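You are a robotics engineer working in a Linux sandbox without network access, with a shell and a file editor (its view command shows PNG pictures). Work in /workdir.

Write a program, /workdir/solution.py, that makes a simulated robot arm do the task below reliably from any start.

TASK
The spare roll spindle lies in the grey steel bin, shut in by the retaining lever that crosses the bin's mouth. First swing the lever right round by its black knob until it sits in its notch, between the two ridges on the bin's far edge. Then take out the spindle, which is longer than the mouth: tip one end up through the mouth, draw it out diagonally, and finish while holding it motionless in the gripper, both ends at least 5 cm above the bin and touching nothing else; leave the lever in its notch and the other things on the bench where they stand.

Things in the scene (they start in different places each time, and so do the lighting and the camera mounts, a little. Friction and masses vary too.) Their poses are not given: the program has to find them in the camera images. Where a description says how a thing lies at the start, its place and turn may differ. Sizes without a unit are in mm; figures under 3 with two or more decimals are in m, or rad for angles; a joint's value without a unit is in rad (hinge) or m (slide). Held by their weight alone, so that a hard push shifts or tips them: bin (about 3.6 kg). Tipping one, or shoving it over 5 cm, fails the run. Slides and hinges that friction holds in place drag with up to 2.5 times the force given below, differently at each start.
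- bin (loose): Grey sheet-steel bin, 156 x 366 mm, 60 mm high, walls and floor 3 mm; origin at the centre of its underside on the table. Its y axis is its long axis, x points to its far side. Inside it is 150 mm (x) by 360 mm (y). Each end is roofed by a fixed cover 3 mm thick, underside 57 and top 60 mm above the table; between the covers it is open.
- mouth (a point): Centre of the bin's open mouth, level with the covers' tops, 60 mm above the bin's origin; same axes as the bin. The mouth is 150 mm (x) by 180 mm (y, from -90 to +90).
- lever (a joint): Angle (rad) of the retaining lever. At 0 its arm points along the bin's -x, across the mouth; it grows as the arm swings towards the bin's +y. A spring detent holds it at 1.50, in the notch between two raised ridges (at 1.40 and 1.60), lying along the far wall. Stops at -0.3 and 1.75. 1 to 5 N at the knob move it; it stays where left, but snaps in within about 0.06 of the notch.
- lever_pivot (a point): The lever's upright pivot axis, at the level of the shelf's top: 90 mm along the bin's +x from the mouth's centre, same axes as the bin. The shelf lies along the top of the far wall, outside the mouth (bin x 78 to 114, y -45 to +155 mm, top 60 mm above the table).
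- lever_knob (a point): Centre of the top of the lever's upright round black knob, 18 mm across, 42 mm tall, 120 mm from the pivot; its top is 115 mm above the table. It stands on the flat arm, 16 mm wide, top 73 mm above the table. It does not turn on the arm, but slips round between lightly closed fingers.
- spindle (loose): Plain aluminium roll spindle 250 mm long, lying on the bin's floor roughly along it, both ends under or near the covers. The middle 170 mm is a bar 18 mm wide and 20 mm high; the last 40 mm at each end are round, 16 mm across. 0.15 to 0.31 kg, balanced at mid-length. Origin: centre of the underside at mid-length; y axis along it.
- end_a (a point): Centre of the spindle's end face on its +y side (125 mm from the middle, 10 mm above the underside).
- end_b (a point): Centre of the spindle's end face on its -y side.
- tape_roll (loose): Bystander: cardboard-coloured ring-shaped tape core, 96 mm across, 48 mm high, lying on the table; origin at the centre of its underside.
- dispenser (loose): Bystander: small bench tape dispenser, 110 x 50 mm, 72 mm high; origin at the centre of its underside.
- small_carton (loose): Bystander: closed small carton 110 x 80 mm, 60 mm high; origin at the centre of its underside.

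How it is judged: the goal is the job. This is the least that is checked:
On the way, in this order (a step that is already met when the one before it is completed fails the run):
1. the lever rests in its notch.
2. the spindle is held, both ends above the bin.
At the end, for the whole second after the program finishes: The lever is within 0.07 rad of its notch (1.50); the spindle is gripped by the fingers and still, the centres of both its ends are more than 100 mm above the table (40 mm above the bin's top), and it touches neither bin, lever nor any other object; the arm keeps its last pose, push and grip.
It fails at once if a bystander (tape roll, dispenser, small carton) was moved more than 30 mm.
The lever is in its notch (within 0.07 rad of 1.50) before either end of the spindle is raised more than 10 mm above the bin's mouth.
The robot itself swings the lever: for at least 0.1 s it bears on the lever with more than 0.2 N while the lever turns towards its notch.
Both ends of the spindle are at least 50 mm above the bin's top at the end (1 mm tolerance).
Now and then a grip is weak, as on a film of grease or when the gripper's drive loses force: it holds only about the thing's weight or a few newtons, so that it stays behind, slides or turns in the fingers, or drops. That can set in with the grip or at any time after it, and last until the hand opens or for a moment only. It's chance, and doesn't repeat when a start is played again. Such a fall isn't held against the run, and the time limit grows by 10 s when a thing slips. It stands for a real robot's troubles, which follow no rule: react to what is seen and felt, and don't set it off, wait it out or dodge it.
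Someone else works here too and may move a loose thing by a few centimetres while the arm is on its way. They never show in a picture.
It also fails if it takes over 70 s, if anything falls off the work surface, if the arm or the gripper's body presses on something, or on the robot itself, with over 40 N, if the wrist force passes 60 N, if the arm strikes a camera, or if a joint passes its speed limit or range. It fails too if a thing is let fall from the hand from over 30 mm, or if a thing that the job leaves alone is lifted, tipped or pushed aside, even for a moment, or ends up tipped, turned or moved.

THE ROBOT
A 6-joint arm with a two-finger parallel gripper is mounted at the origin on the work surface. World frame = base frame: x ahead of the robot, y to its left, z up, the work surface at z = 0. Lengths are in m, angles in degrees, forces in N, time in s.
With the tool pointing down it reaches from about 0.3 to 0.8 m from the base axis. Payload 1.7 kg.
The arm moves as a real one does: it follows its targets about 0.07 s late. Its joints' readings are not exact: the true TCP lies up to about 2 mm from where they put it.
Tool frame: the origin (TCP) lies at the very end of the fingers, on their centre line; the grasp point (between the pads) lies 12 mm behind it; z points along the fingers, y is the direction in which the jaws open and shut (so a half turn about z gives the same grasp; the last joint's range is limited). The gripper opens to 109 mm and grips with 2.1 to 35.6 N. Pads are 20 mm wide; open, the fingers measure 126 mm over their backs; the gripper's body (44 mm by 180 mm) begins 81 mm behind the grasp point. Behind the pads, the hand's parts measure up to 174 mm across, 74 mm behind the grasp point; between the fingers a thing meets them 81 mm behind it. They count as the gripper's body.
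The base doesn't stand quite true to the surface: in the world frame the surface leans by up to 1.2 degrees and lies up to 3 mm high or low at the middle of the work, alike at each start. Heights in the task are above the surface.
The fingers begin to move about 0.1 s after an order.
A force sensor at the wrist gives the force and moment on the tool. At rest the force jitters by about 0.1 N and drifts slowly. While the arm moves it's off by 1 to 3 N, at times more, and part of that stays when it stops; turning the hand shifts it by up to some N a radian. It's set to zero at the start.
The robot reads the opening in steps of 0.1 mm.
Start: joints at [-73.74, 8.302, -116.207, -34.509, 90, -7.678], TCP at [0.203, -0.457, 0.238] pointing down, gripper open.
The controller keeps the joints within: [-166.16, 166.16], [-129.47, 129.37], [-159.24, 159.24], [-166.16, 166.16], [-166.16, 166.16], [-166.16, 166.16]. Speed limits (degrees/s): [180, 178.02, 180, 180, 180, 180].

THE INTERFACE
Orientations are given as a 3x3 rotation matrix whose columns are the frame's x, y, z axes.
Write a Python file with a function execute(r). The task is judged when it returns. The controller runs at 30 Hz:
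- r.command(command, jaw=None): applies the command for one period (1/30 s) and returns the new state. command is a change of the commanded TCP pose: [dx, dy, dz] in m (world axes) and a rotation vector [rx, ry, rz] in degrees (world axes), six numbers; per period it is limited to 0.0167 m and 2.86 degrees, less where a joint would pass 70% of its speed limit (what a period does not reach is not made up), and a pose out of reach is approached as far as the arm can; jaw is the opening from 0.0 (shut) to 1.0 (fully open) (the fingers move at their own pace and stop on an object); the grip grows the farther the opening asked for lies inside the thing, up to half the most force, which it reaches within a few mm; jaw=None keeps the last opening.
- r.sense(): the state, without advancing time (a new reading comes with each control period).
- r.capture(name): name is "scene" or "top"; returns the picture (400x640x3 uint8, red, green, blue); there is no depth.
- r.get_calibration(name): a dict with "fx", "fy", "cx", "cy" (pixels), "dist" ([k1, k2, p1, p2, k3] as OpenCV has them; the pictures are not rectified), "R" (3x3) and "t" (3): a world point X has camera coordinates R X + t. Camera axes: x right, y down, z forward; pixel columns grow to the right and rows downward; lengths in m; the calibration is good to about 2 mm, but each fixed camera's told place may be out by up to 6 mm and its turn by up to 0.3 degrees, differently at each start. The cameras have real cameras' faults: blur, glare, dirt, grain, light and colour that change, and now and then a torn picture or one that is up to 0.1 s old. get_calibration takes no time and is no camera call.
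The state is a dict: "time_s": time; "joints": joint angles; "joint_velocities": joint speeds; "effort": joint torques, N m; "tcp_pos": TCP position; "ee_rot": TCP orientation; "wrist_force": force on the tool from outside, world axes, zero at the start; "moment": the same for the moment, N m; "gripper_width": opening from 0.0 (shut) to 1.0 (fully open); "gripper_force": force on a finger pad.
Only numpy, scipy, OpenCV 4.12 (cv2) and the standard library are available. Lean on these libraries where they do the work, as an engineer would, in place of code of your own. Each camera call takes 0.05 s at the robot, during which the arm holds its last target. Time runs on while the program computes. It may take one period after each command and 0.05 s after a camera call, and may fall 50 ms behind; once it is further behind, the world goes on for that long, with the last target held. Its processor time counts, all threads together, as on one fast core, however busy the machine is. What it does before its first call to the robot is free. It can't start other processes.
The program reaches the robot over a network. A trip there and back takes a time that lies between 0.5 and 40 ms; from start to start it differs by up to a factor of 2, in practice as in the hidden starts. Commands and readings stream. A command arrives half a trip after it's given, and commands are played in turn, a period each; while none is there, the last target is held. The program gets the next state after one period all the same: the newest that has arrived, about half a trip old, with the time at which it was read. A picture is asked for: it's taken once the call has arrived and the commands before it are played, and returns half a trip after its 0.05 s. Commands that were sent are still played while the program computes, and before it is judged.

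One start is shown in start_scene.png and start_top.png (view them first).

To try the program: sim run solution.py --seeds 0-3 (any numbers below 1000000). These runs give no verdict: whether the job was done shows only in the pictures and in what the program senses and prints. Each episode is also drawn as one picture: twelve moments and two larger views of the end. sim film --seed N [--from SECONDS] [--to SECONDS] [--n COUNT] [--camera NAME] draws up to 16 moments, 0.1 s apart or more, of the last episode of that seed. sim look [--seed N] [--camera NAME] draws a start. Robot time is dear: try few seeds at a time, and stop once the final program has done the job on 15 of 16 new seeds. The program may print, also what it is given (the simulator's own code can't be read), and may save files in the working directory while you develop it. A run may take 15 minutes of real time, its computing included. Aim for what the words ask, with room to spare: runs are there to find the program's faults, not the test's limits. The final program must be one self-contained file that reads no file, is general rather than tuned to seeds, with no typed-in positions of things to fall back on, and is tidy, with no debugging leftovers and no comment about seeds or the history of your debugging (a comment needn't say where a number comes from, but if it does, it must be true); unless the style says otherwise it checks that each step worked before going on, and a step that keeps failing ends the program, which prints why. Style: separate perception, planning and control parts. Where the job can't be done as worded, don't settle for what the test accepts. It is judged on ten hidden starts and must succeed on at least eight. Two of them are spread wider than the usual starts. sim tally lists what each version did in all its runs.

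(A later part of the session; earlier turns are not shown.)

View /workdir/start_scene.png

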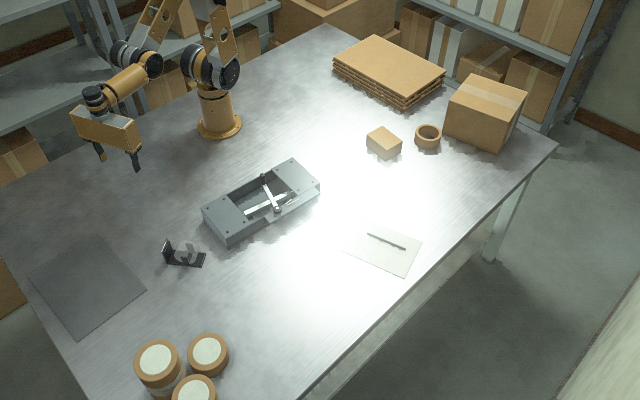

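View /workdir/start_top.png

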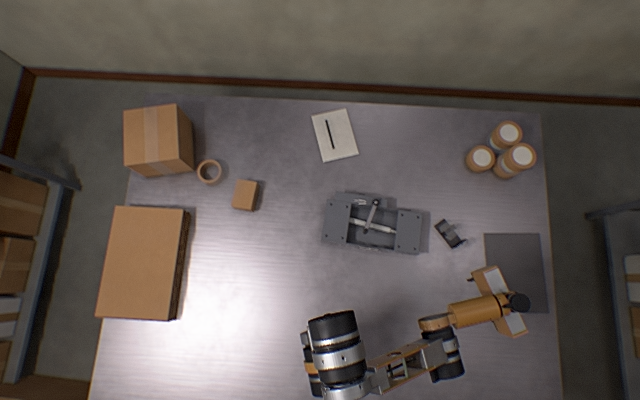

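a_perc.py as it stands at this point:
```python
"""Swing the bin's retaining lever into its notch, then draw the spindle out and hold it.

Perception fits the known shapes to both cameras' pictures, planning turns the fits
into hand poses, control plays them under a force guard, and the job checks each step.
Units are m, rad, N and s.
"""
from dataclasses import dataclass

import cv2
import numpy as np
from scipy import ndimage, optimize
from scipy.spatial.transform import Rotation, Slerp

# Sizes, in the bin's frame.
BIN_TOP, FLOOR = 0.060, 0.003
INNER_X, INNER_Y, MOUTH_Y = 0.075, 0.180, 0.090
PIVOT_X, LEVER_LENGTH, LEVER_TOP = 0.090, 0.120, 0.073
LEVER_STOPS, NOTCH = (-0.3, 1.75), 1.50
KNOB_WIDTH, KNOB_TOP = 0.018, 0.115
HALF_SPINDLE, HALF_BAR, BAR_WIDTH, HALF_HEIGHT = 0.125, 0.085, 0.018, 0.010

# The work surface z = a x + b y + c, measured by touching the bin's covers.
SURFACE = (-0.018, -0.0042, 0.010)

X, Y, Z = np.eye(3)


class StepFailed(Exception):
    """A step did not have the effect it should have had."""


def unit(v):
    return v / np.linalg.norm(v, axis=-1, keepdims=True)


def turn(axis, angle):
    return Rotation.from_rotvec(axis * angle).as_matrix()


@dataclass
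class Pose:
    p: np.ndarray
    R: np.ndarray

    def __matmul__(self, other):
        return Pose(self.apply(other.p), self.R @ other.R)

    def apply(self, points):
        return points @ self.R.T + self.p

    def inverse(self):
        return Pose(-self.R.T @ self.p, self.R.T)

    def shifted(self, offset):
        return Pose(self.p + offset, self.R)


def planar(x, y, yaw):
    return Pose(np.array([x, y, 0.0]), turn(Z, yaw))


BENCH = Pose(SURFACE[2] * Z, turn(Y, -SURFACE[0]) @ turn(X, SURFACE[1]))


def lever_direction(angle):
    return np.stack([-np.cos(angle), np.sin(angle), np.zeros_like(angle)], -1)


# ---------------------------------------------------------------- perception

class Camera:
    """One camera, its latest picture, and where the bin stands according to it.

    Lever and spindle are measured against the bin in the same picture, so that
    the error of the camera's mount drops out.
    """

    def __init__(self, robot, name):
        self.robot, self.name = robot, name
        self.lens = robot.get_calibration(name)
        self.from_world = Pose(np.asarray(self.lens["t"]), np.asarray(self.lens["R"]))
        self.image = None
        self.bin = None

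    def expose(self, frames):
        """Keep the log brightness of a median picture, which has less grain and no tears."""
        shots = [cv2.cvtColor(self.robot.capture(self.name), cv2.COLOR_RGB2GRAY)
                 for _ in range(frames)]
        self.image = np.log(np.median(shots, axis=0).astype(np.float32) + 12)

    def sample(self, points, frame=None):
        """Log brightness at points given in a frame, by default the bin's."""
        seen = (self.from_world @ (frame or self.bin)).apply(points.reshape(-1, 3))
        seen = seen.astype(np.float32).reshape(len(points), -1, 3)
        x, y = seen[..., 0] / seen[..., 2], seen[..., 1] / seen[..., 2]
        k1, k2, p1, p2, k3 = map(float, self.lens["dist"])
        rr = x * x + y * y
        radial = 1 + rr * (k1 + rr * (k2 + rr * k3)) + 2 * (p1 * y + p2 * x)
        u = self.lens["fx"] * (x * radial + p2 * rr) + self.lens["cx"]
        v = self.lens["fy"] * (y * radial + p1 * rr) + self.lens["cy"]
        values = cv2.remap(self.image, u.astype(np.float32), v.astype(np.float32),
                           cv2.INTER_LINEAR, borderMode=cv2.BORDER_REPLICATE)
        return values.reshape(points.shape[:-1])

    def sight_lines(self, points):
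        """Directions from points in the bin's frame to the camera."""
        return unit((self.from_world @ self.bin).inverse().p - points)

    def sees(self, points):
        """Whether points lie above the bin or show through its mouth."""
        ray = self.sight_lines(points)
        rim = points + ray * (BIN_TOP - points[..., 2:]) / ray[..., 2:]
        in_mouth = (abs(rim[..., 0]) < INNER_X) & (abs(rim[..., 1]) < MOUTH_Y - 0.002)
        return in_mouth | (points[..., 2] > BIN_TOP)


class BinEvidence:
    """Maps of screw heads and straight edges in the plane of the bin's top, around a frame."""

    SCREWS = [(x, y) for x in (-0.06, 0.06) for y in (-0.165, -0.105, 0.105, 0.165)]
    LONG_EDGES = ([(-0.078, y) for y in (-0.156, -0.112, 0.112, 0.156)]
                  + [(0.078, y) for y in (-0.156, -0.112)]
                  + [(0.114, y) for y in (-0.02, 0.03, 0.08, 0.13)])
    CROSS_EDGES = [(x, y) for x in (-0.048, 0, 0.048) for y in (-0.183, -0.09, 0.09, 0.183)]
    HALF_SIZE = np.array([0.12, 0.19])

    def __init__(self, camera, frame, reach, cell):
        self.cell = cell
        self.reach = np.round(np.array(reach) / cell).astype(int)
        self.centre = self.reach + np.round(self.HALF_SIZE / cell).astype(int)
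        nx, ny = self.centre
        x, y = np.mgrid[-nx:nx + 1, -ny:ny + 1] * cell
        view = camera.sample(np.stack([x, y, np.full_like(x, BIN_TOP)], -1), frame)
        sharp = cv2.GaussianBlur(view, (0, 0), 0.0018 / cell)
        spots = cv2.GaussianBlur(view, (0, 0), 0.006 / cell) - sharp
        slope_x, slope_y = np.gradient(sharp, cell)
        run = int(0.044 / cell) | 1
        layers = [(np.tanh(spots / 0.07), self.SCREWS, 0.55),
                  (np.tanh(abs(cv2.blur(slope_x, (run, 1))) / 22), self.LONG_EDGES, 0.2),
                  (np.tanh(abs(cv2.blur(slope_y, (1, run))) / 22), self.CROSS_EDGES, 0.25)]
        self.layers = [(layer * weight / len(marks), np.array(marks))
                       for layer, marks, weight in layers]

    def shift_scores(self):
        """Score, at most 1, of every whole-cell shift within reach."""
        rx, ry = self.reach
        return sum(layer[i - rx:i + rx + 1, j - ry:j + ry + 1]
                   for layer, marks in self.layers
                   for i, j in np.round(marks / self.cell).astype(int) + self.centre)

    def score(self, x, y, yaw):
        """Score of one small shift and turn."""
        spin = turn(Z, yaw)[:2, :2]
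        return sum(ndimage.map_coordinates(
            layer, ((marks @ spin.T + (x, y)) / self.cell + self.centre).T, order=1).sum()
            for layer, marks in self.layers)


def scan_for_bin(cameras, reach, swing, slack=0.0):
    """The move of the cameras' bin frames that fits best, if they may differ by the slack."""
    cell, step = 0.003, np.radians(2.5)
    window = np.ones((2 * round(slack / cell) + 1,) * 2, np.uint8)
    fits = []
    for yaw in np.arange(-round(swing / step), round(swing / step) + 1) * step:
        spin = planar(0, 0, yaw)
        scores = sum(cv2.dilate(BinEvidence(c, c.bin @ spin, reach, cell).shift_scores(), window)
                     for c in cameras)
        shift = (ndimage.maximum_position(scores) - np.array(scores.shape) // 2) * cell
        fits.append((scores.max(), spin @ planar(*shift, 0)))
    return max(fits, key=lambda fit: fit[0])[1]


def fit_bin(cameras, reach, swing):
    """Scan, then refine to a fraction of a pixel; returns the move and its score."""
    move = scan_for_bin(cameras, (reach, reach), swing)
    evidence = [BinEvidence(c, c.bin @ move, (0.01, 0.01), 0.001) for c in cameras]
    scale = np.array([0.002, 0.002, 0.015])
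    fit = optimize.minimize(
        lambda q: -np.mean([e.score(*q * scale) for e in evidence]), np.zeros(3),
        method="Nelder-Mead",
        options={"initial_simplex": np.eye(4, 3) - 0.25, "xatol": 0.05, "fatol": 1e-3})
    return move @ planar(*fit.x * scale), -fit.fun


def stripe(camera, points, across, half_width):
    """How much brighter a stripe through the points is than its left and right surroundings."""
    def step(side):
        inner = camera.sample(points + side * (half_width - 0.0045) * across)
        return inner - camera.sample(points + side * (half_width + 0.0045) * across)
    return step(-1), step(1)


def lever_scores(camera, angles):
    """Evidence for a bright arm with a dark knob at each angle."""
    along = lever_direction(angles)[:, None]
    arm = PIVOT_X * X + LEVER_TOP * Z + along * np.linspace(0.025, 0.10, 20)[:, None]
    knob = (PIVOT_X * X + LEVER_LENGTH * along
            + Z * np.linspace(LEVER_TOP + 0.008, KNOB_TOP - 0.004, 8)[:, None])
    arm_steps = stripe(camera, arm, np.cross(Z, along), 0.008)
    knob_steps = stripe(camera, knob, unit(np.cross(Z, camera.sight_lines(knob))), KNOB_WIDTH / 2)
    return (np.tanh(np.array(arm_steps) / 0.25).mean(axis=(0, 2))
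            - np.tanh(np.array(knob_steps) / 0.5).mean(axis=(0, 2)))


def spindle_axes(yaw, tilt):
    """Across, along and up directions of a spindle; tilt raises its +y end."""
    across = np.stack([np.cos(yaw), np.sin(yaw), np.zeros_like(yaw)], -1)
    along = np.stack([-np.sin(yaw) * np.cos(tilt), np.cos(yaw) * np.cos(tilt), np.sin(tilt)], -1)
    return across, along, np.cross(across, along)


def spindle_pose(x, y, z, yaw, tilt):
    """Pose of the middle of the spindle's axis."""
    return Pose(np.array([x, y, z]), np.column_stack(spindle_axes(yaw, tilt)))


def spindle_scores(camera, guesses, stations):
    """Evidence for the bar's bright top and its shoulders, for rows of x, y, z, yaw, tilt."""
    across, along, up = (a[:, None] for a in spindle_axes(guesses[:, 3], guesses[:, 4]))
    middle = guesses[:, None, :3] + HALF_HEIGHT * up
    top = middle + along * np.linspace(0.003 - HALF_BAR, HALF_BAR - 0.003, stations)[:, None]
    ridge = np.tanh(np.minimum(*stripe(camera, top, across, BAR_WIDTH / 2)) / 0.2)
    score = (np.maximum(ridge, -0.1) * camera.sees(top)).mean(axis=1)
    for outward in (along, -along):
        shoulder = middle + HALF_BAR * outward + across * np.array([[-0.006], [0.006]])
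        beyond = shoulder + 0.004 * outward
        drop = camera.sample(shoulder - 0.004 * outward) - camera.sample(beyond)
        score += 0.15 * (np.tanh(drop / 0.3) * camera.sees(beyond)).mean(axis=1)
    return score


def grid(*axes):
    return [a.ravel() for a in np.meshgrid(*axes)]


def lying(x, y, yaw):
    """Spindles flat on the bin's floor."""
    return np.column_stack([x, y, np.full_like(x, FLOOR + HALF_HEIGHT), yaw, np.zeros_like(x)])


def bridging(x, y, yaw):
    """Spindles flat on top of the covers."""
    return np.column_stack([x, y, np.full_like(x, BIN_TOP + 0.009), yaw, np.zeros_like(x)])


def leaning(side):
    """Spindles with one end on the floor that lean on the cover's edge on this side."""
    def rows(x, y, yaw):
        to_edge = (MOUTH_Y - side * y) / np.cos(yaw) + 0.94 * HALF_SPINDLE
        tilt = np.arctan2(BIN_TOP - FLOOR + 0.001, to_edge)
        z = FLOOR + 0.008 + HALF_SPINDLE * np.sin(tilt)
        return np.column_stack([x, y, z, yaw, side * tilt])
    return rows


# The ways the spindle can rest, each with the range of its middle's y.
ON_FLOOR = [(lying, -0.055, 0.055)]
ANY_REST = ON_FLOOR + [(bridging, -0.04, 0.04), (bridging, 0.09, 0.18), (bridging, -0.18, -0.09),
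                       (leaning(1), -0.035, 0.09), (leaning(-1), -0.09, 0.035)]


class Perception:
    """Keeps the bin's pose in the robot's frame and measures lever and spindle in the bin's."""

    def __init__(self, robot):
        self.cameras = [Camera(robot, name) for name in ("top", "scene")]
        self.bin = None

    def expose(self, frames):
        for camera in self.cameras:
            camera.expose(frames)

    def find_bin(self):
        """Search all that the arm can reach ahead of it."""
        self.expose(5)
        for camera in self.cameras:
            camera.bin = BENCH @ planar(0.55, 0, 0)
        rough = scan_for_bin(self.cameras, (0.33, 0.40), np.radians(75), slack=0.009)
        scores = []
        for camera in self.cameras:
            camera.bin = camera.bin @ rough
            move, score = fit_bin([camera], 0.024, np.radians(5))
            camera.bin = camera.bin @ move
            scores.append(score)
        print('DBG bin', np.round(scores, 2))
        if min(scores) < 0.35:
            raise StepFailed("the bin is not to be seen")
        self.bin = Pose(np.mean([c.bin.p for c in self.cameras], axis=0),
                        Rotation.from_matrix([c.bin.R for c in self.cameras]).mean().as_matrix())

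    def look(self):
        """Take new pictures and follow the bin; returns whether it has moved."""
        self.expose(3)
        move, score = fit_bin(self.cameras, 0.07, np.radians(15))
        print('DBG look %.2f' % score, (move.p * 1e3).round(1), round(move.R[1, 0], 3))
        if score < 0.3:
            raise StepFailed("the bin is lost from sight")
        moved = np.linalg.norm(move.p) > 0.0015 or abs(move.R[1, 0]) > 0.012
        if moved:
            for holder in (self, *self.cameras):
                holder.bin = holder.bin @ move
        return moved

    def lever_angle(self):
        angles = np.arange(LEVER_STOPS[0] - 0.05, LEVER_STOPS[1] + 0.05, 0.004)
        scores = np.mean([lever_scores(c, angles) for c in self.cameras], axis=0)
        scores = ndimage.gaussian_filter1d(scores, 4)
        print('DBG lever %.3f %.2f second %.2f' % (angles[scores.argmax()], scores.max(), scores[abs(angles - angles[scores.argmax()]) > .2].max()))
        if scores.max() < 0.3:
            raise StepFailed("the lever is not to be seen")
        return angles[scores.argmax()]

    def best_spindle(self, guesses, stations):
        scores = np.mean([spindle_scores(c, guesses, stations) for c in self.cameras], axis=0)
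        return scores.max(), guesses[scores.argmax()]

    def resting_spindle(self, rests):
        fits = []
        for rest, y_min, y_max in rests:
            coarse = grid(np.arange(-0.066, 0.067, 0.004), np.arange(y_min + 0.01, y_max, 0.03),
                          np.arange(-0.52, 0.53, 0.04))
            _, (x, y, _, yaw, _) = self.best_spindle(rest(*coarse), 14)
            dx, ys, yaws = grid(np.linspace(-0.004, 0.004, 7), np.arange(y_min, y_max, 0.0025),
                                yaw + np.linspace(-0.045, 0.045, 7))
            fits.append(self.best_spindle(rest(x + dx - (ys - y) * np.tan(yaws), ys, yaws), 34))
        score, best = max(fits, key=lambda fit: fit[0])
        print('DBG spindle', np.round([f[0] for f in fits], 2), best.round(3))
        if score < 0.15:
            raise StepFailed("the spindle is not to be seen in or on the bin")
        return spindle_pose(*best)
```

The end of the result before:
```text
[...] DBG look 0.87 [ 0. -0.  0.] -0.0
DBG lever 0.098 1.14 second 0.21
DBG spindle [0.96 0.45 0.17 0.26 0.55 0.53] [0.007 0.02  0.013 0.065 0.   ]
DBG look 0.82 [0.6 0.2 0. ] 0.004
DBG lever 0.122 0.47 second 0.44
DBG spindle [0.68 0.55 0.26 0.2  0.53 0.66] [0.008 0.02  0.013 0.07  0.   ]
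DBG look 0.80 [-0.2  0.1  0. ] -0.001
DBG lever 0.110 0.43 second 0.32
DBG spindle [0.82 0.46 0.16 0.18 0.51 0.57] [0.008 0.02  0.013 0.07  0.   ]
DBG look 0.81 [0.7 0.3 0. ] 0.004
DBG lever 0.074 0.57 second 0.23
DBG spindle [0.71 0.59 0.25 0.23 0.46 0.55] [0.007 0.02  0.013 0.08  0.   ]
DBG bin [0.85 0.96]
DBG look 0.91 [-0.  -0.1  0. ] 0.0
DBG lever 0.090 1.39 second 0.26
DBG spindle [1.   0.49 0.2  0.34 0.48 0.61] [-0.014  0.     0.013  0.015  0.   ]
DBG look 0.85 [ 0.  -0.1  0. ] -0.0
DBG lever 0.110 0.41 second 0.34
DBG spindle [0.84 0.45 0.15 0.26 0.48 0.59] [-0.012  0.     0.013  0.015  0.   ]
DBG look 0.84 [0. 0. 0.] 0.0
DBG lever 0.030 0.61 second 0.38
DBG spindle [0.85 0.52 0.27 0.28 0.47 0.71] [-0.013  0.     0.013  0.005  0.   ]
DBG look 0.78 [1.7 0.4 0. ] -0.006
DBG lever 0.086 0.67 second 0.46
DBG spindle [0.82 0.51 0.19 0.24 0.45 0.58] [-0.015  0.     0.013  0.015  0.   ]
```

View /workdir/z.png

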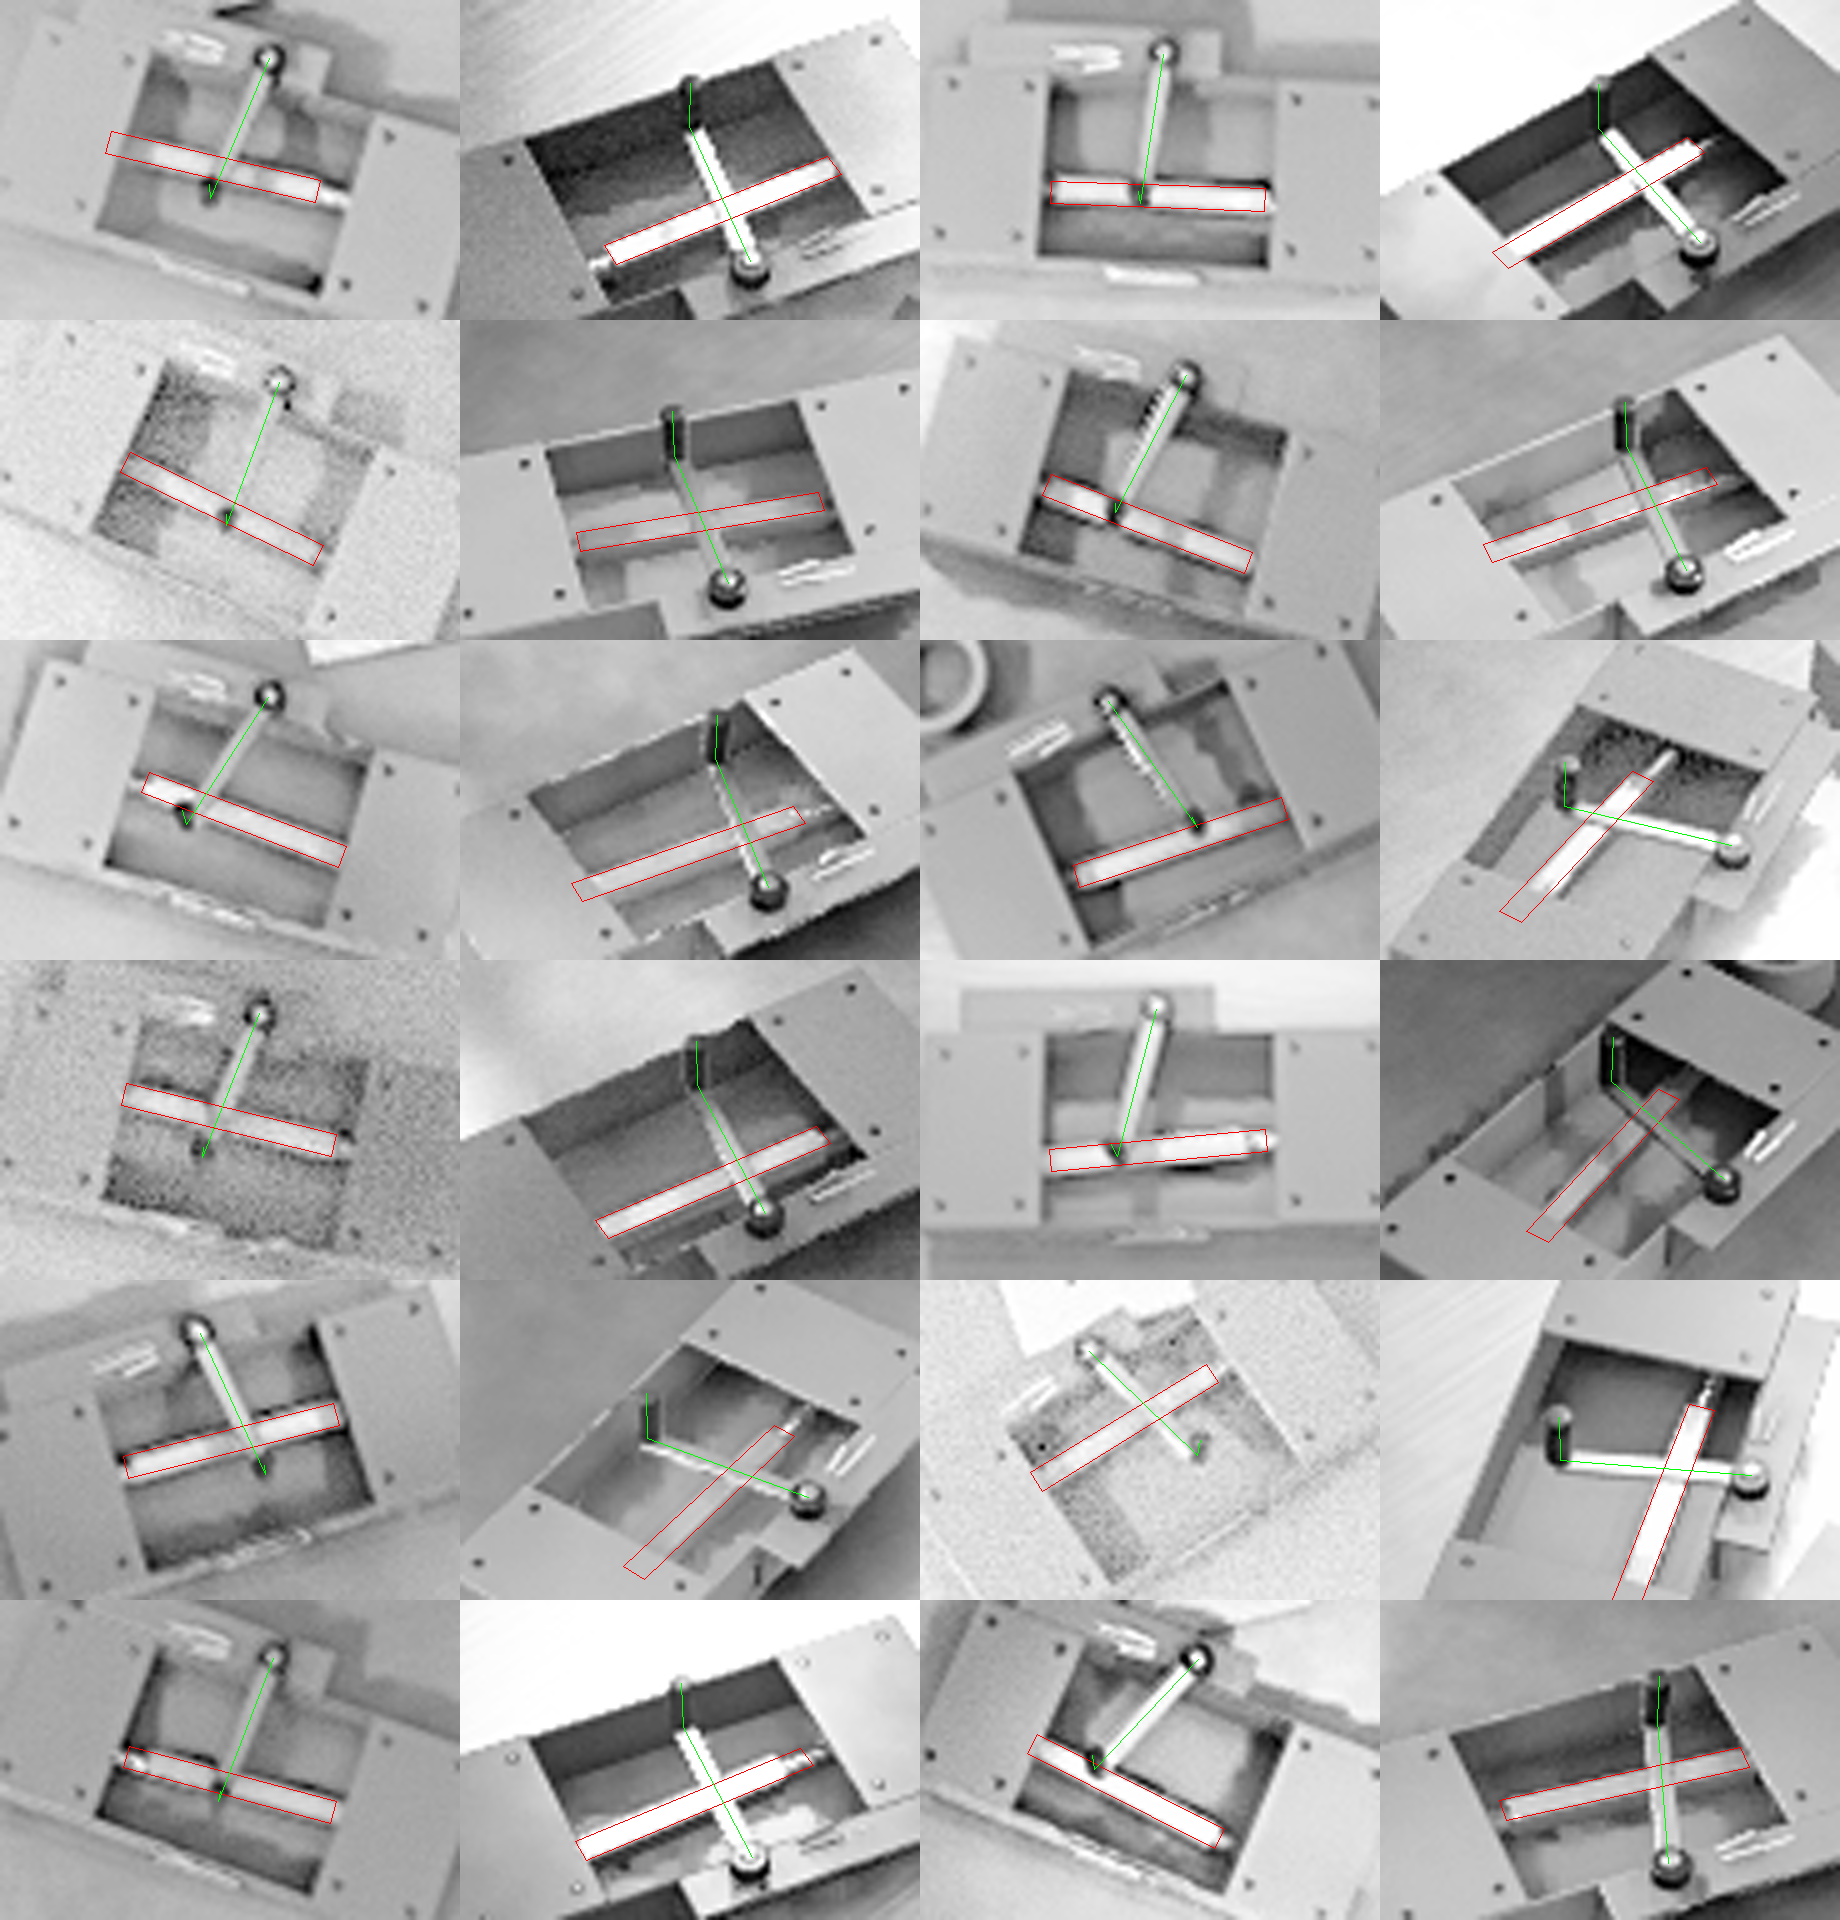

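```bash
cd /workdir; python3 - <<'E'
s=open('a_perc.py').read()
s=s.replace("(-0.018, -0.0042, 0.010)","(-0.0189, -0.0042, 0.0106)")
s=s.replace("""    score = (np.maximum(ridge, -0.1) * camera.sees(top)).mean(axis=1)
""","""    seen = camera.sees(top)
    score = (np.maximum(ridge, -0.1) * seen).sum(axis=1) / np.maximum(seen.sum(axis=1), 0.6 * stations)
""")
s=s.replace("> 0.0015 or abs(move.R[1, 0]) > 0.012","> 0.003 or abs(move.R[1, 0]) > 0.02")
s+='''
    def held_spindle(self, expected):
        """How far the spindle has turned about the jaws' axis from the pose expected of it."""
        along = expected.R[:, 1]
        yaw, tilt = np.arctan2(-along[0], along[1]), np.arcsin(along[2])
        dx, slid, turned = grid(np.linspace(-0.003, 0.003, 5), np.linspace(-0.04, 0.04, 17),
                                np.arange(-1.2, 1.2, 0.02))
        yaws = np.full_like(dx, yaw)
        across, along, _ = spindle_axes(yaws, tilt + turned)
        middles = expected.p + across * dx[:, None] + along * slid[:, None]
        score, best = self.best_spindle(np.column_stack([middles, yaws, tilt + turned]), 24)
        print('DBG held %.2f' % score, ((best[:3] - expected.p) * 1e3).round(), round(best[4] - tilt, 2))
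        if score < 0.15:
            raise StepFailed("the spindle is not to be seen in the hand")
        return spindle_pose(*best)
'''
open('a_perc.py','w').write(s)
E
cat > b_rest.py <<'E'


# ------------------------------------------------------------------ planning
# All poses here are in the bin's frame.

TRAVEL_HEIGHT = 0.140
KNOB_GRIP_HEIGHT = 0.088
HOLD_HEIGHT = 0.145
LANE_X = -0.005
FINGER_THICKNESS = 0.0085
JAWS_ALONG_X = np.column_stack([Y, X, -Z])
HALF_TURN = Pose(np.zeros(3), turn(Z, np.pi))
NO_TURN = Pose(np.zeros(3), np.eye(3))


def at_height(pose, z):
    return pose.shifted((z - pose.p[2]) * Z)


def hand_on_knob(angle, twist=0.0):
    """The hand round the knob, its jaws closing along the knob's path unless twisted."""
    knob = PIVOT_X * X + LEVER_LENGTH * lever_direction(angle) + KNOB_GRIP_HEIGHT * Z
    return Pose(knob, turn(Z, np.pi / 2 - angle - twist) @ JAWS_ALONG_X)


def hand_on_spindle(spindle, offset=0.0):
    """The hand across the bar, this far from its middle, the fingertips above its underside."""
    return spindle @ Pose(np.array([0, offset, 0.004 - HALF_HEIGHT]), JAWS_ALONG_X)


def spindle_in_hand(hand, offset=0.0):
    return hand @ hand_on_spindle(NO_TURN, offset).inverse()


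def spindle_ends(spindle):
    return spindle.apply(np.array([-Y, Y]) * HALF_SPINDLE)


def is_under_covers(spindle):
    return spindle_ends(spindle)[:, 2].max() < BIN_TOP - HALF_HEIGHT


def grasp_opening(spindle):
    """A roomy opening that keeps the fingers' backs off the bin's walls."""
    room = 2 * (INNER_X - abs(spindle.p[0]) - FINGER_THICKNESS)
    if spindle.p[2] > BIN_TOP + 0.008:
        return 0.046
    if room < BAR_WIDTH + 0.004:
        raise StepFailed("no finger fits between the spindle and the bin's wall")
    return min(0.046, (room + BAR_WIDTH) / 2)


def in_lane(low_y, low_z, tilt_deg, side=1):
    """The spindle along the bin, placed by its low end; side is the sign of the raised end's y."""
    tilt = np.radians(tilt_deg)
    return spindle_pose(LANE_X, side * (low_y + HALF_SPINDLE * np.cos(tilt)),
                        low_z + HALF_SPINDLE * np.sin(tilt), 0.0, side * tilt)


def near_end_wall(gap):
    return in_lane(gap - INNER_Y, FLOOR + HALF_HEIGHT + 0.005, 0)


def tipping_path():
    """One end stays deep under its cover while the other rises through the mouth."""
    return [near_end_wall(0.007), in_lane(-0.172, 0.018, 12), in_lane(-0.160, 0.018, 16)]


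def drawing_path(side=1):
    """Diagonally out between the covers' edges, then level above the mouth."""
    return [in_lane(-0.130, 0.021, 22, side), in_lane(-0.070, 0.035, 25, side),
            in_lane(-0.062, 0.080, 22, side), holding_pose()]


def holding_pose():
    return spindle_pose(LANE_X, 0.0, HOLD_HEIGHT, 0.0, 0.0)


def path_from_rest(spindle):
    """The way out for a spindle that already has one end or both above the covers."""
    lifted = spindle.shifted(0.006 * Z)
    low = min(spindle_ends(spindle), key=lambda end: end[2])
    if low[2] > BIN_TOP:
        return [at_height(spindle, HOLD_HEIGHT), holding_pose()]
    side = np.sign(spindle.R[2, 1])
    *draw, hold = drawing_path(side)
    ahead = [pose for pose in draw[:-1] if side * pose.p[1] > side * spindle.p[1]]
    return [lifted, *ahead, draw[-1], hold]


def wrist_angle(hand):
    """Roughly the last joint's angle for a hand pose in the world frame."""
    angle = np.arctan2(hand.p[1], hand.p[0]) - np.arctan2(hand.R[1, 0], hand.R[0, 0])
    return (angle + np.pi) % (2 * np.pi) - np.pi


def choose_wrist_side(now, hands):
    """Of the two equal grasps, the nearer one that keeps the last joint well in its range."""
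    def cost(side):
        angles = np.array([wrist_angle(hand @ side) for hand in hands])
        excess = max(abs(angles).max() - np.radians(140), 0)
        return np.ptp(angles) > np.pi, excess, abs(angles[0] - wrist_angle(now))
    return min((NO_TURN, HALF_TURN), key=cost)


def transit_path(now, goal):
    """A straight move in the world frame whose turn does not cross the last joint's limit."""
    middle = Pose((now.p + goal.p) / 2, goal.R)
    twist = wrist_angle(middle) - (wrist_angle(now) + wrist_angle(goal)) / 2
    return [Pose(middle.p, turn(Z, twist) @ goal.R), goal]


# ------------------------------------------------------------------- control

RATE = 30
MAX_OPENING = 0.109
SENSOR_TO_PADS = 0.175


class Arm:
    """Moves in the world frame, the jaws, and the sense of touch."""

    def __init__(self, robot):
        self.robot = robot
        self.state = robot.sense()
        self.target = self.pose
        self.opening = MAX_OPENING

    @property
    def pose(self):
        return Pose(np.array(self.state["tcp_pos"]), np.array(self.state["ee_rot"]))

    @property
    def width(self):
        return self.state["gripper_width"] * MAX_OPENING

    @property
    def load(self):
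        """Force on the fingers; its sideways part is read from the moment, which is quieter."""
        axis = self.pose.R[:, 2]
        return (np.cross(self.state["moment"], axis) / SENSOR_TO_PADS
                + axis * (axis @ self.state["wrist_force"]))

    def tick(self, target):
        spin = Rotation.from_matrix(target.R @ self.target.R.T).as_rotvec(degrees=True)
        self.state = self.robot.command(np.r_[target.p - self.target.p, spin],
                                        self.opening / MAX_OPENING)
        self.target = target

    def wait(self, seconds):
        """Hold still; returns the mean load over the later half of the time."""
        loads = []
        for _ in range(round(seconds * RATE)):
            self.tick(self.target)
            loads.append(self.load)
        return np.mean(loads[len(loads) // 2:], axis=0)

    def follow(self, path, speed, stop, turn_speed=1.3):
        """Pass through the poses; returns False, backed off, as soon as stop() is true."""
        path = [self.target, *path]
        points = np.array([pose.p for pose in path])
        turns = Rotation.from_matrix([pose.R for pose in path])
        spans = np.maximum(np.linalg.norm(np.diff(points, axis=0), axis=1) / speed,
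                           (turns[1:] * turns[:-1].inv()).magnitude() / turn_speed)
        knots = np.r_[0, np.cumsum(spans + 1e-6)]
        ramp = np.hanning(round(7 + 25 * speed))
        pace = np.convolve(np.ones(int(knots[-1] * RATE) + 1), ramp[1:-1])
        times = np.minimum(np.cumsum(pace) / pace.sum(), 1) * knots[-1]
        places = np.column_stack([np.interp(times, knots, axis) for axis in points.T])
        for p, R in zip(places, Slerp(knots, turns)(times).as_matrix()):
            self.tick(Pose(p, R))
            if stop():
                self.back_off()
                return False
        return True

    def back_off(self):
        """Pull the target, which leads the arm, back to just behind it."""
        lead = self.target.p - self.pose.p
        goal = self.pose.p - 0.002 * lead / max(np.linalg.norm(lead), 0.001)
        steps = int(np.linalg.norm(goal - self.target.p) / 0.012) + 1
        for p in np.linspace(self.target.p, goal, steps + 1)[1:]:
            self.tick(Pose(p, self.target.R))

    def move(self, path, speed, limit=12.0, carrying=False, turn_speed=1.3):
        """A move that must meet no more than the limit in force and must not lose its load."""
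        rest = self.load

        def lost():
            return carrying and self.width < BAR_WIDTH / 2

        def trouble():
            return lost() or np.linalg.norm(self.load - rest) > limit

        if not self.follow(path, speed, trouble, turn_speed):
            raise StepFailed("the spindle slipped out" if lost() else "the hand met an obstacle")

    def feel(self, goal, speed, threshold):
        """Creep towards the goal; returns the hand's pose where it met resistance, or None."""
        rest = self.wait(0.3)
        heading = unit(goal.p - self.target.p)
        poses = []

        def resisted():
            poses.append(self.pose)
            return (rest - self.load) @ heading > threshold

        return None if self.follow([goal], speed, resisted) else poses[-1]

    def set_jaws(self, opening):
        """Order an opening and wait until the fingers have stopped."""
        self.opening = opening
        self.wait(0.2)
        for _ in range(15):
            before = self.width
            self.wait(0.07)
            if abs(self.width - before) < 0.0008:
                break

    def feel_with_jaws(self, size):
        """Close until one finger touches; returns the thing's offset from the hand along the jaws."""
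        wide, axis = self.opening, self.pose.R[:, 1]
        rest = self.wait(0.4)
        while self.opening > size - 0.004:
            self.opening -= 0.001 if self.opening > size + 0.016 else 0.00035
            self.tick(self.target)
            push = (self.load - rest) @ axis
            if abs(push) > 0.5 or self.state["gripper_force"] > 0.5:
                offset = np.sign(push) * max(self.width - size, 0) / 2
                place = self.pose.p + offset * axis
                self.set_jaws(wide)
                return axis * (axis @ (place - self.target.p))
        raise StepFailed("the fingers closed on nothing")


# ------------------------------------------------------------------- the job

class Job:
    ATTEMPTS = 4

    def __init__(self, robot):
        self.arm = Arm(robot)
        self.eyes = Perception(robot)
        self.wrist_side = NO_TURN
        self.lever = None

    def world(self, hand):
        return self.eyes.bin @ hand @ self.wrist_side

    def local(self, hand):
        return self.eyes.bin.inverse() @ hand @ self.wrist_side

    def move(self, hands, speed, **guard):
        self.arm.move([self.world(hand) for hand in hands], speed, **guard)

    def carry(self, spindles, offset, speed):
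        self.move([hand_on_spindle(spindle, offset) for spindle in spindles], speed,
                  limit=9.0, carrying=True, turn_speed=0.5)

    def travel(self, hands):
        """Go above the first of these poses, with the wrist turned to suit them all."""
        self.wrist_side = choose_wrist_side(self.arm.target, [self.eyes.bin @ h for h in hands])
        goal = self.world(at_height(hands[0], TRAVEL_HEIGHT))
        self.arm.move(transit_path(self.arm.target, goal), 0.35, limit=20.0)

    def withdraw(self):
        """Open the jaws a little and rise clear of bin and knob."""
        self.arm.set_jaws(max(self.arm.width, 0.036))
        hand = self.local(self.arm.target)
        if hand.p[2] < TRAVEL_HEIGHT:
            self.move([at_height(hand, TRAVEL_HEIGHT)], 0.15, limit=30.0)

    def step_aside(self):
        """Swing round the base until both cameras have the whole bin in view."""
        here, bin_place = self.arm.target.p, self.eyes.bin.p
        swing = np.arctan2(bin_place[1], bin_place[0]) - np.arctan2(here[1], here[0]) + 0.55
        aside = at_height(planar(0, 0, swing) @ self.arm.target, TRAVEL_HEIGHT + 0.06)
        aside.p[:2] = 0.42 * unit(aside.p[:2])
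        self.arm.move([aside], 0.35, limit=20.0)

    def survey(self):
        self.eyes.find_bin()
        self.lever = self.eyes.lever_angle()

    def reach_knob(self):
        """Put the jaws round the knob and correct the bin's place by feeling it both ways."""
        crosswise = np.pi / 2 if self.lever < NOTCH / 2 else -np.pi / 2
        self.arm.opening = 0.056
        for _ in range(self.ATTEMPTS):
            self.travel([hand_on_knob(self.lever, crosswise), hand_on_knob(self.lever),
                         hand_on_knob(NOTCH)])
            if not self.eyes.look():
                break
        for twist in (crosswise, 0.0):
            self.move([hand_on_knob(self.lever, twist)], 0.05, limit=6.0)
            error = self.arm.feel_with_jaws(KNOB_WIDTH)
            print('DBG knob', (error * 1e3).round(1))
            self.eyes.bin = self.eyes.bin.shifted(error)

    def swing_lever(self):
        if abs(self.lever - NOTCH) < 0.05:
            return
        self.reach_knob()
        self.move([hand_on_knob(self.lever)], 0.05)
        self.arm.set_jaws(KNOB_WIDTH - 0.001)
        arc = [hand_on_knob(angle) for angle in np.linspace(self.lever, NOTCH, 30)]
        self.move(arc, 0.08, limit=22.0)
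        self.arm.wait(0.3)
        self.withdraw()
        self.travel([hand_on_spindle(holding_pose())])
        self.eyes.look()
        self.check_lever()

    def check_lever(self):
        self.lever = self.eyes.lever_angle()
        if abs(self.lever - NOTCH) >= 0.05:
            raise StepFailed(f"the lever stands at {self.lever:.2f} rad, not in its notch")

    def grasp(self, spindle):
        """Grip the spindle at its middle, looking once more on the way; returns its pose."""
        for _ in range(self.ATTEMPTS):
            hand = hand_on_spindle(spindle)
            self.arm.opening = grasp_opening(spindle)
            self.travel([hand, hand_on_spindle(holding_pose())])
            if not is_under_covers(spindle):
                break
            self.move([at_height(hand, KNOB_GRIP_HEIGHT)], 0.15)
            bin_moved = self.eyes.look()
            before, spindle = spindle, self.eyes.resting_spindle(ON_FLOOR)
            if not bin_moved and abs(spindle.p[0] - before.p[0]) < 0.005:
                break
        hand = hand_on_spindle(spindle)
        self.move([hand.shifted(0.06 * Z), hand.shifted(0.028 * Z)], 0.1, limit=6.0)
        self.move([hand], 0.035, limit=5.0)
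        self.close_on_bar()
        return spindle

    def close_on_bar(self):
        self.arm.set_jaws(0.0)
        print('DBG grip', self.arm.width, self.arm.state['gripper_force'])
        if not 0.014 < self.arm.width < 0.025:
            raise StepFailed("the fingers did not close on the bar")

    def slide_to_end_wall(self, spindle):
        """Slide the spindle under a cover until it touches; returns the grip's offset on it."""
        self.carry([spindle.shifted(0.005 * Z), near_end_wall(0.018)], 0.0, 0.05)
        touch = self.arm.feel(self.world(hand_on_spindle(near_end_wall(-0.019))), 0.010, 1.5)
        if touch is None:
            raise StepFailed("the spindle did not reach the bin's end wall")
        offset = self.local(touch).p[1] - near_end_wall(0.0).p[1]
        print('DBG offset', round(offset * 1e3, 1))
        return offset

    def check_held(self, expected, tolerance):
        self.arm.wait(0.15)
        self.eyes.expose(3)
        seen = self.eyes.held_spindle(expected)
        if np.arccos(min(seen.R[:, 1] @ expected.R[:, 1], 1)) > tolerance:
            raise StepFailed("the spindle turned in the fingers")

    def take_spindle(self, rests):
        spindle = self.grasp(self.eyes.resting_spindle(rests))
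        if is_under_covers(spindle):
            offset = self.slide_to_end_wall(spindle)
            self.carry(tipping_path(), offset, 0.05)
            self.check_held(tipping_path()[-1], 0.09)
            self.carry(drawing_path(), offset, 0.09)
        else:
            self.carry(path_from_rest(spindle), 0.0, 0.07)
        self.check_held(holding_pose(), 0.15)
        self.check_lever()
        self.arm.wait(1.0)
        if self.arm.width < 0.014:
            raise StepFailed("the spindle slipped out")

    def put_down(self):
        """Lower the spindle until the bin carries it, so that opening the jaws drops nothing."""
        hand = self.local(self.arm.target)
        floor = at_height(hand, FLOOR + 0.004)
        floor.p[1] = np.clip(floor.p[1], -0.06, 0.06)
        self.arm.feel(self.world(floor), 0.03, 7.0)

    def recover(self):
        """Let go safely, clear the view and take stock."""
        if self.arm.opening == 0.0 and self.arm.width > BAR_WIDTH / 2:
            self.put_down()
        self.withdraw()
        self.step_aside()
        self.eyes.look()
        self.lever = self.eyes.lever_angle()

    def run(self):
        for attempt in range(self.ATTEMPTS):
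            try:
                if self.lever is None:
                    self.survey()
                else:
                    self.recover()
                self.swing_lever()
                self.take_spindle(ANY_REST if attempt else ON_FLOOR)
                print("Done: the lever is in its notch and the spindle is held above the bin.")
                return
            except StepFailed as trouble:
                print(f"Attempt {attempt + 1} failed at {self.arm.state['time_s']:.1f} s: {trouble}.")
        print("Giving up: the job is not done.")


def execute(r):
    Job(r).run()
E
cat > c_dev.py <<'E'

import pickle
class Rec:
    def __init__(s,r): s.r=r;s.L=[];s.P=[]
    def command(s,c,j=None):
        st=s.r.command(c,j);s.L.append(dict(st,j=j));return st
    def sense(s): return s.r.sense()
    def capture(s,c):
        im=s.r.capture(c);s.P.append((len(s.L),c,im));return im
    def get_calibration(s,c): return s.r.get_calibration(c)
def execute(r):
    R=Rec(r);J=Job(R);cal={c:r.get_calibration(c) for c in('top','scene')}
    key='%05d'%(abs(cal['top']['t'][0])*1e6);print('key',key)
    try: J.run()
    finally: pickle.dump((R.L,R.P,cal,J.eyes.bin and (J.eyes.bin.p,J.eyes.bin.R)),open('data/r_%s.pkl'%key,'wb'))
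E
python3 t1.py | grep spindle | head -12; cat a_perc.py b_rest.py c_dev.py > dev.py; time sim run dev.py --seeds 0-2
```

```text
DBG spindle [0.99 0.44 0.16 0.26 0.59 0.54] [0.007 0.023 0.013 0.065 0.   ]
DBG spindle [1.04 0.49 0.17 0.31 0.53 0.6 ] [-0.013  0.     0.013  0.015  0.   ]
DBG spindle [0.64 0.27 0.18 0.18 0.5  0.49] [-0.011  0.008  0.013 -0.07   0.   ]
DBG spindle [0.85 0.5  0.26 0.19 0.46 0.56] [-0.022  0.     0.013 -0.11   0.   ]
DBG spindle [0.94 0.43 0.2  0.22 0.53 0.52] [-0.004 -0.05   0.013 -0.085  0.   ]
DBG spindle [1.   0.52 0.16 0.29 0.5  0.53] [-0.022 -0.005  0.013 -0.12   0.   ]
DBG spindle [1.02 0.47 0.23 0.25 0.59 0.56] [ 0.013  0.005  0.013 -0.04   0.   ]
DBG spindle [0.89 0.46 0.23 0.21 0.48 0.56] [-0.01   0.003  0.013  0.08   0.   ]
DBG spindle [0.84 0.47 0.23 0.29 0.56 0.61] [ 0.011  0.     0.013 -0.03   0.   ]
DBG spindle [1.   0.51 0.28 0.37 0.64 0.61] [ 0.034  0.003  0.013 -0.015  0.   ]
DBG spindle [0.98 0.56 0.23 0.3  0.54 0.52] [-0.006 -0.02   0.013  0.08   0.   ]
DBG spindle [1.   0.44 0.27 0.26 0.48 0.5 ] [-0.019  0.023  0.013 -0.09   0.   ]
seed 0: ran (45.48 s, 1.52 s of it while the program computed)
  peaks (forces smoothed over 0.04 s; joint_speed as a share of its limit): {'wrist_N': 15.99, 'joint_speed': 0.41}
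  printed:
    key 20638
    DBG bin [0.81 0.92]
    DBG lever 0.098 1.12 second 0.21
    DBG look 0.81 [ 0.9 -0.   0. ] 0.0
    DBG knob [ 2.8 -1.2 -0.1]
    DBG knob [-1.5 -3.2  0. ]
    DBG look 0.83 [ 0.2 -0.1  0. ] -0.018
    DBG lever 1.498 1.40 second 0.28
    DBG spindle [0.81] [0.008 0.023 0.013 0.055 0.   ]
    DBG look 0.75 [1.5 0.  0. ] -0.014
    DBG spindle [0.82] [ 0.009 -0.012  0.013  0.055  0.   ]
    DBG grip 0.01798830667402096 17.63237088918686
    Attempt 1 failed at 26.8 s: the spindle did not reach the bin's end wall.
    DBG look 0.87 [ 1.1 -0.   0. ] -0.017
    DBG lever 1.498 1.59 second 0.33
    DBG spindle [1.11 0.49 0.24 0.31 0.53 0.6 ] [-0.005 -0.025  0.013  0.005  0.   ]
    DBG look 0.81 [ 1.  -0.4  0. ] -0.013
    DBG spindle [0.85] [-0.005 -0.025  0.013 -0.     0.   ]
    DBG grip 0.01798830667402096 17.70028442144394
    DBG offset 1.7
    DBG held 0.65 [2. 0. 0.] 0.0
    DBG held 0.26 [ 0. 30.  0.] 0.0
    DBG lever 1.502 1.39 second 0.32
    Done: the lever is in its notch and the spindle is held above the bin.
seed 1: ran (31.87 s, 1.18 s of it while the program computed)
  peaks (forces smoothed over 0.04 s; joint_speed as a share of its limit): {'wrist_N': 13.44, 'joint_speed': 0.4}
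  printed:
    key 44665
    DBG bin [0.85 0.96]
    DBG lever 0.090 1.39 second 0.26
    DBG look 0.85 [ 0.5 -0.2  0. ] 0.004
    DBG knob [ 0.9 -0.2 -0. ]
    DBG knob [-0.7 -3.5  0. ]
    DBG look 0.78 [-0.5  1.5  0. ] -0.008
    DBG lever 1.474 1.57 second 0.48
    DBG spindle [0.91] [-0.014  0.     0.013 -0.015  0.   ]
    DBG look 0.79 [-0.4  1.4  0. ] -0.003
    DBG spindle [0.93] [-0.014  0.     0.013  0.01   0.   ]
    DBG grip 0.018090512961941536 17.43022084236145
    DBG offset 3.5
    DBG held 0.63 [0. 0. 0.] 0.0
    DBG held 0.24 [-2. 40.  2.] 0.06
    DBG lever 1.474 1.52 second 0.43
    Done: the lever is in its notch and the spindle is held above the bin.
seed 2: ran (32.12 s, 1.4 s of it while the program computed)
  peaks (forces smoothed over 0.04 s; joint_speed as a share of its limit): {'wrist_N': 14.45, 'joint_speed': 0.45}
  printed:
    key 53305
    DBG bin [0.93 0.97]
    DBG lever -0.054 0.98 second 0.47
    DBG look 0.90 [0. 0. 0.] 0.0
    DBG knob [-2.4  1.1  0. ]
    DBG knob [-2.3 -4.7  0.1]
    DBG look 0.91 [ 1.1 -0.5  0. ] -0.006
    DBG lever 1.506 1.33 second 0.54
    DBG spindle [0.6] [-0.009  0.003  0.013 -0.08   0.   ]
    DBG look 0.84 [ 0.4 -0.2  0. ] -0.014
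    DBG spindle [0.51] [-0.009  0.008  0.013 -0.065  0.   ]
    DBG grip 0.017886100386100386 17.744276225566864
    DBG offset -0.9
    DBG held 0.72 [ 0. 34.  8.] -0.06
    DBG held 0.35 [2. 0. 0.] 0.02
    DBG lever 1.502 1.37 second 0.61
    Done: the lever is in its notch and the spindle is held above the bin.
seed 0 drawn, picture: /workdir/pics/film_17_0.png
seed 1 drawn, picture: /workdir/pics/film_17_1.png
seed 2 drawn, picture: /workdir/pics/film_17_2.png
3 run

real	0m45.078s
user	0m0.027s
sys	0m0.004s
```

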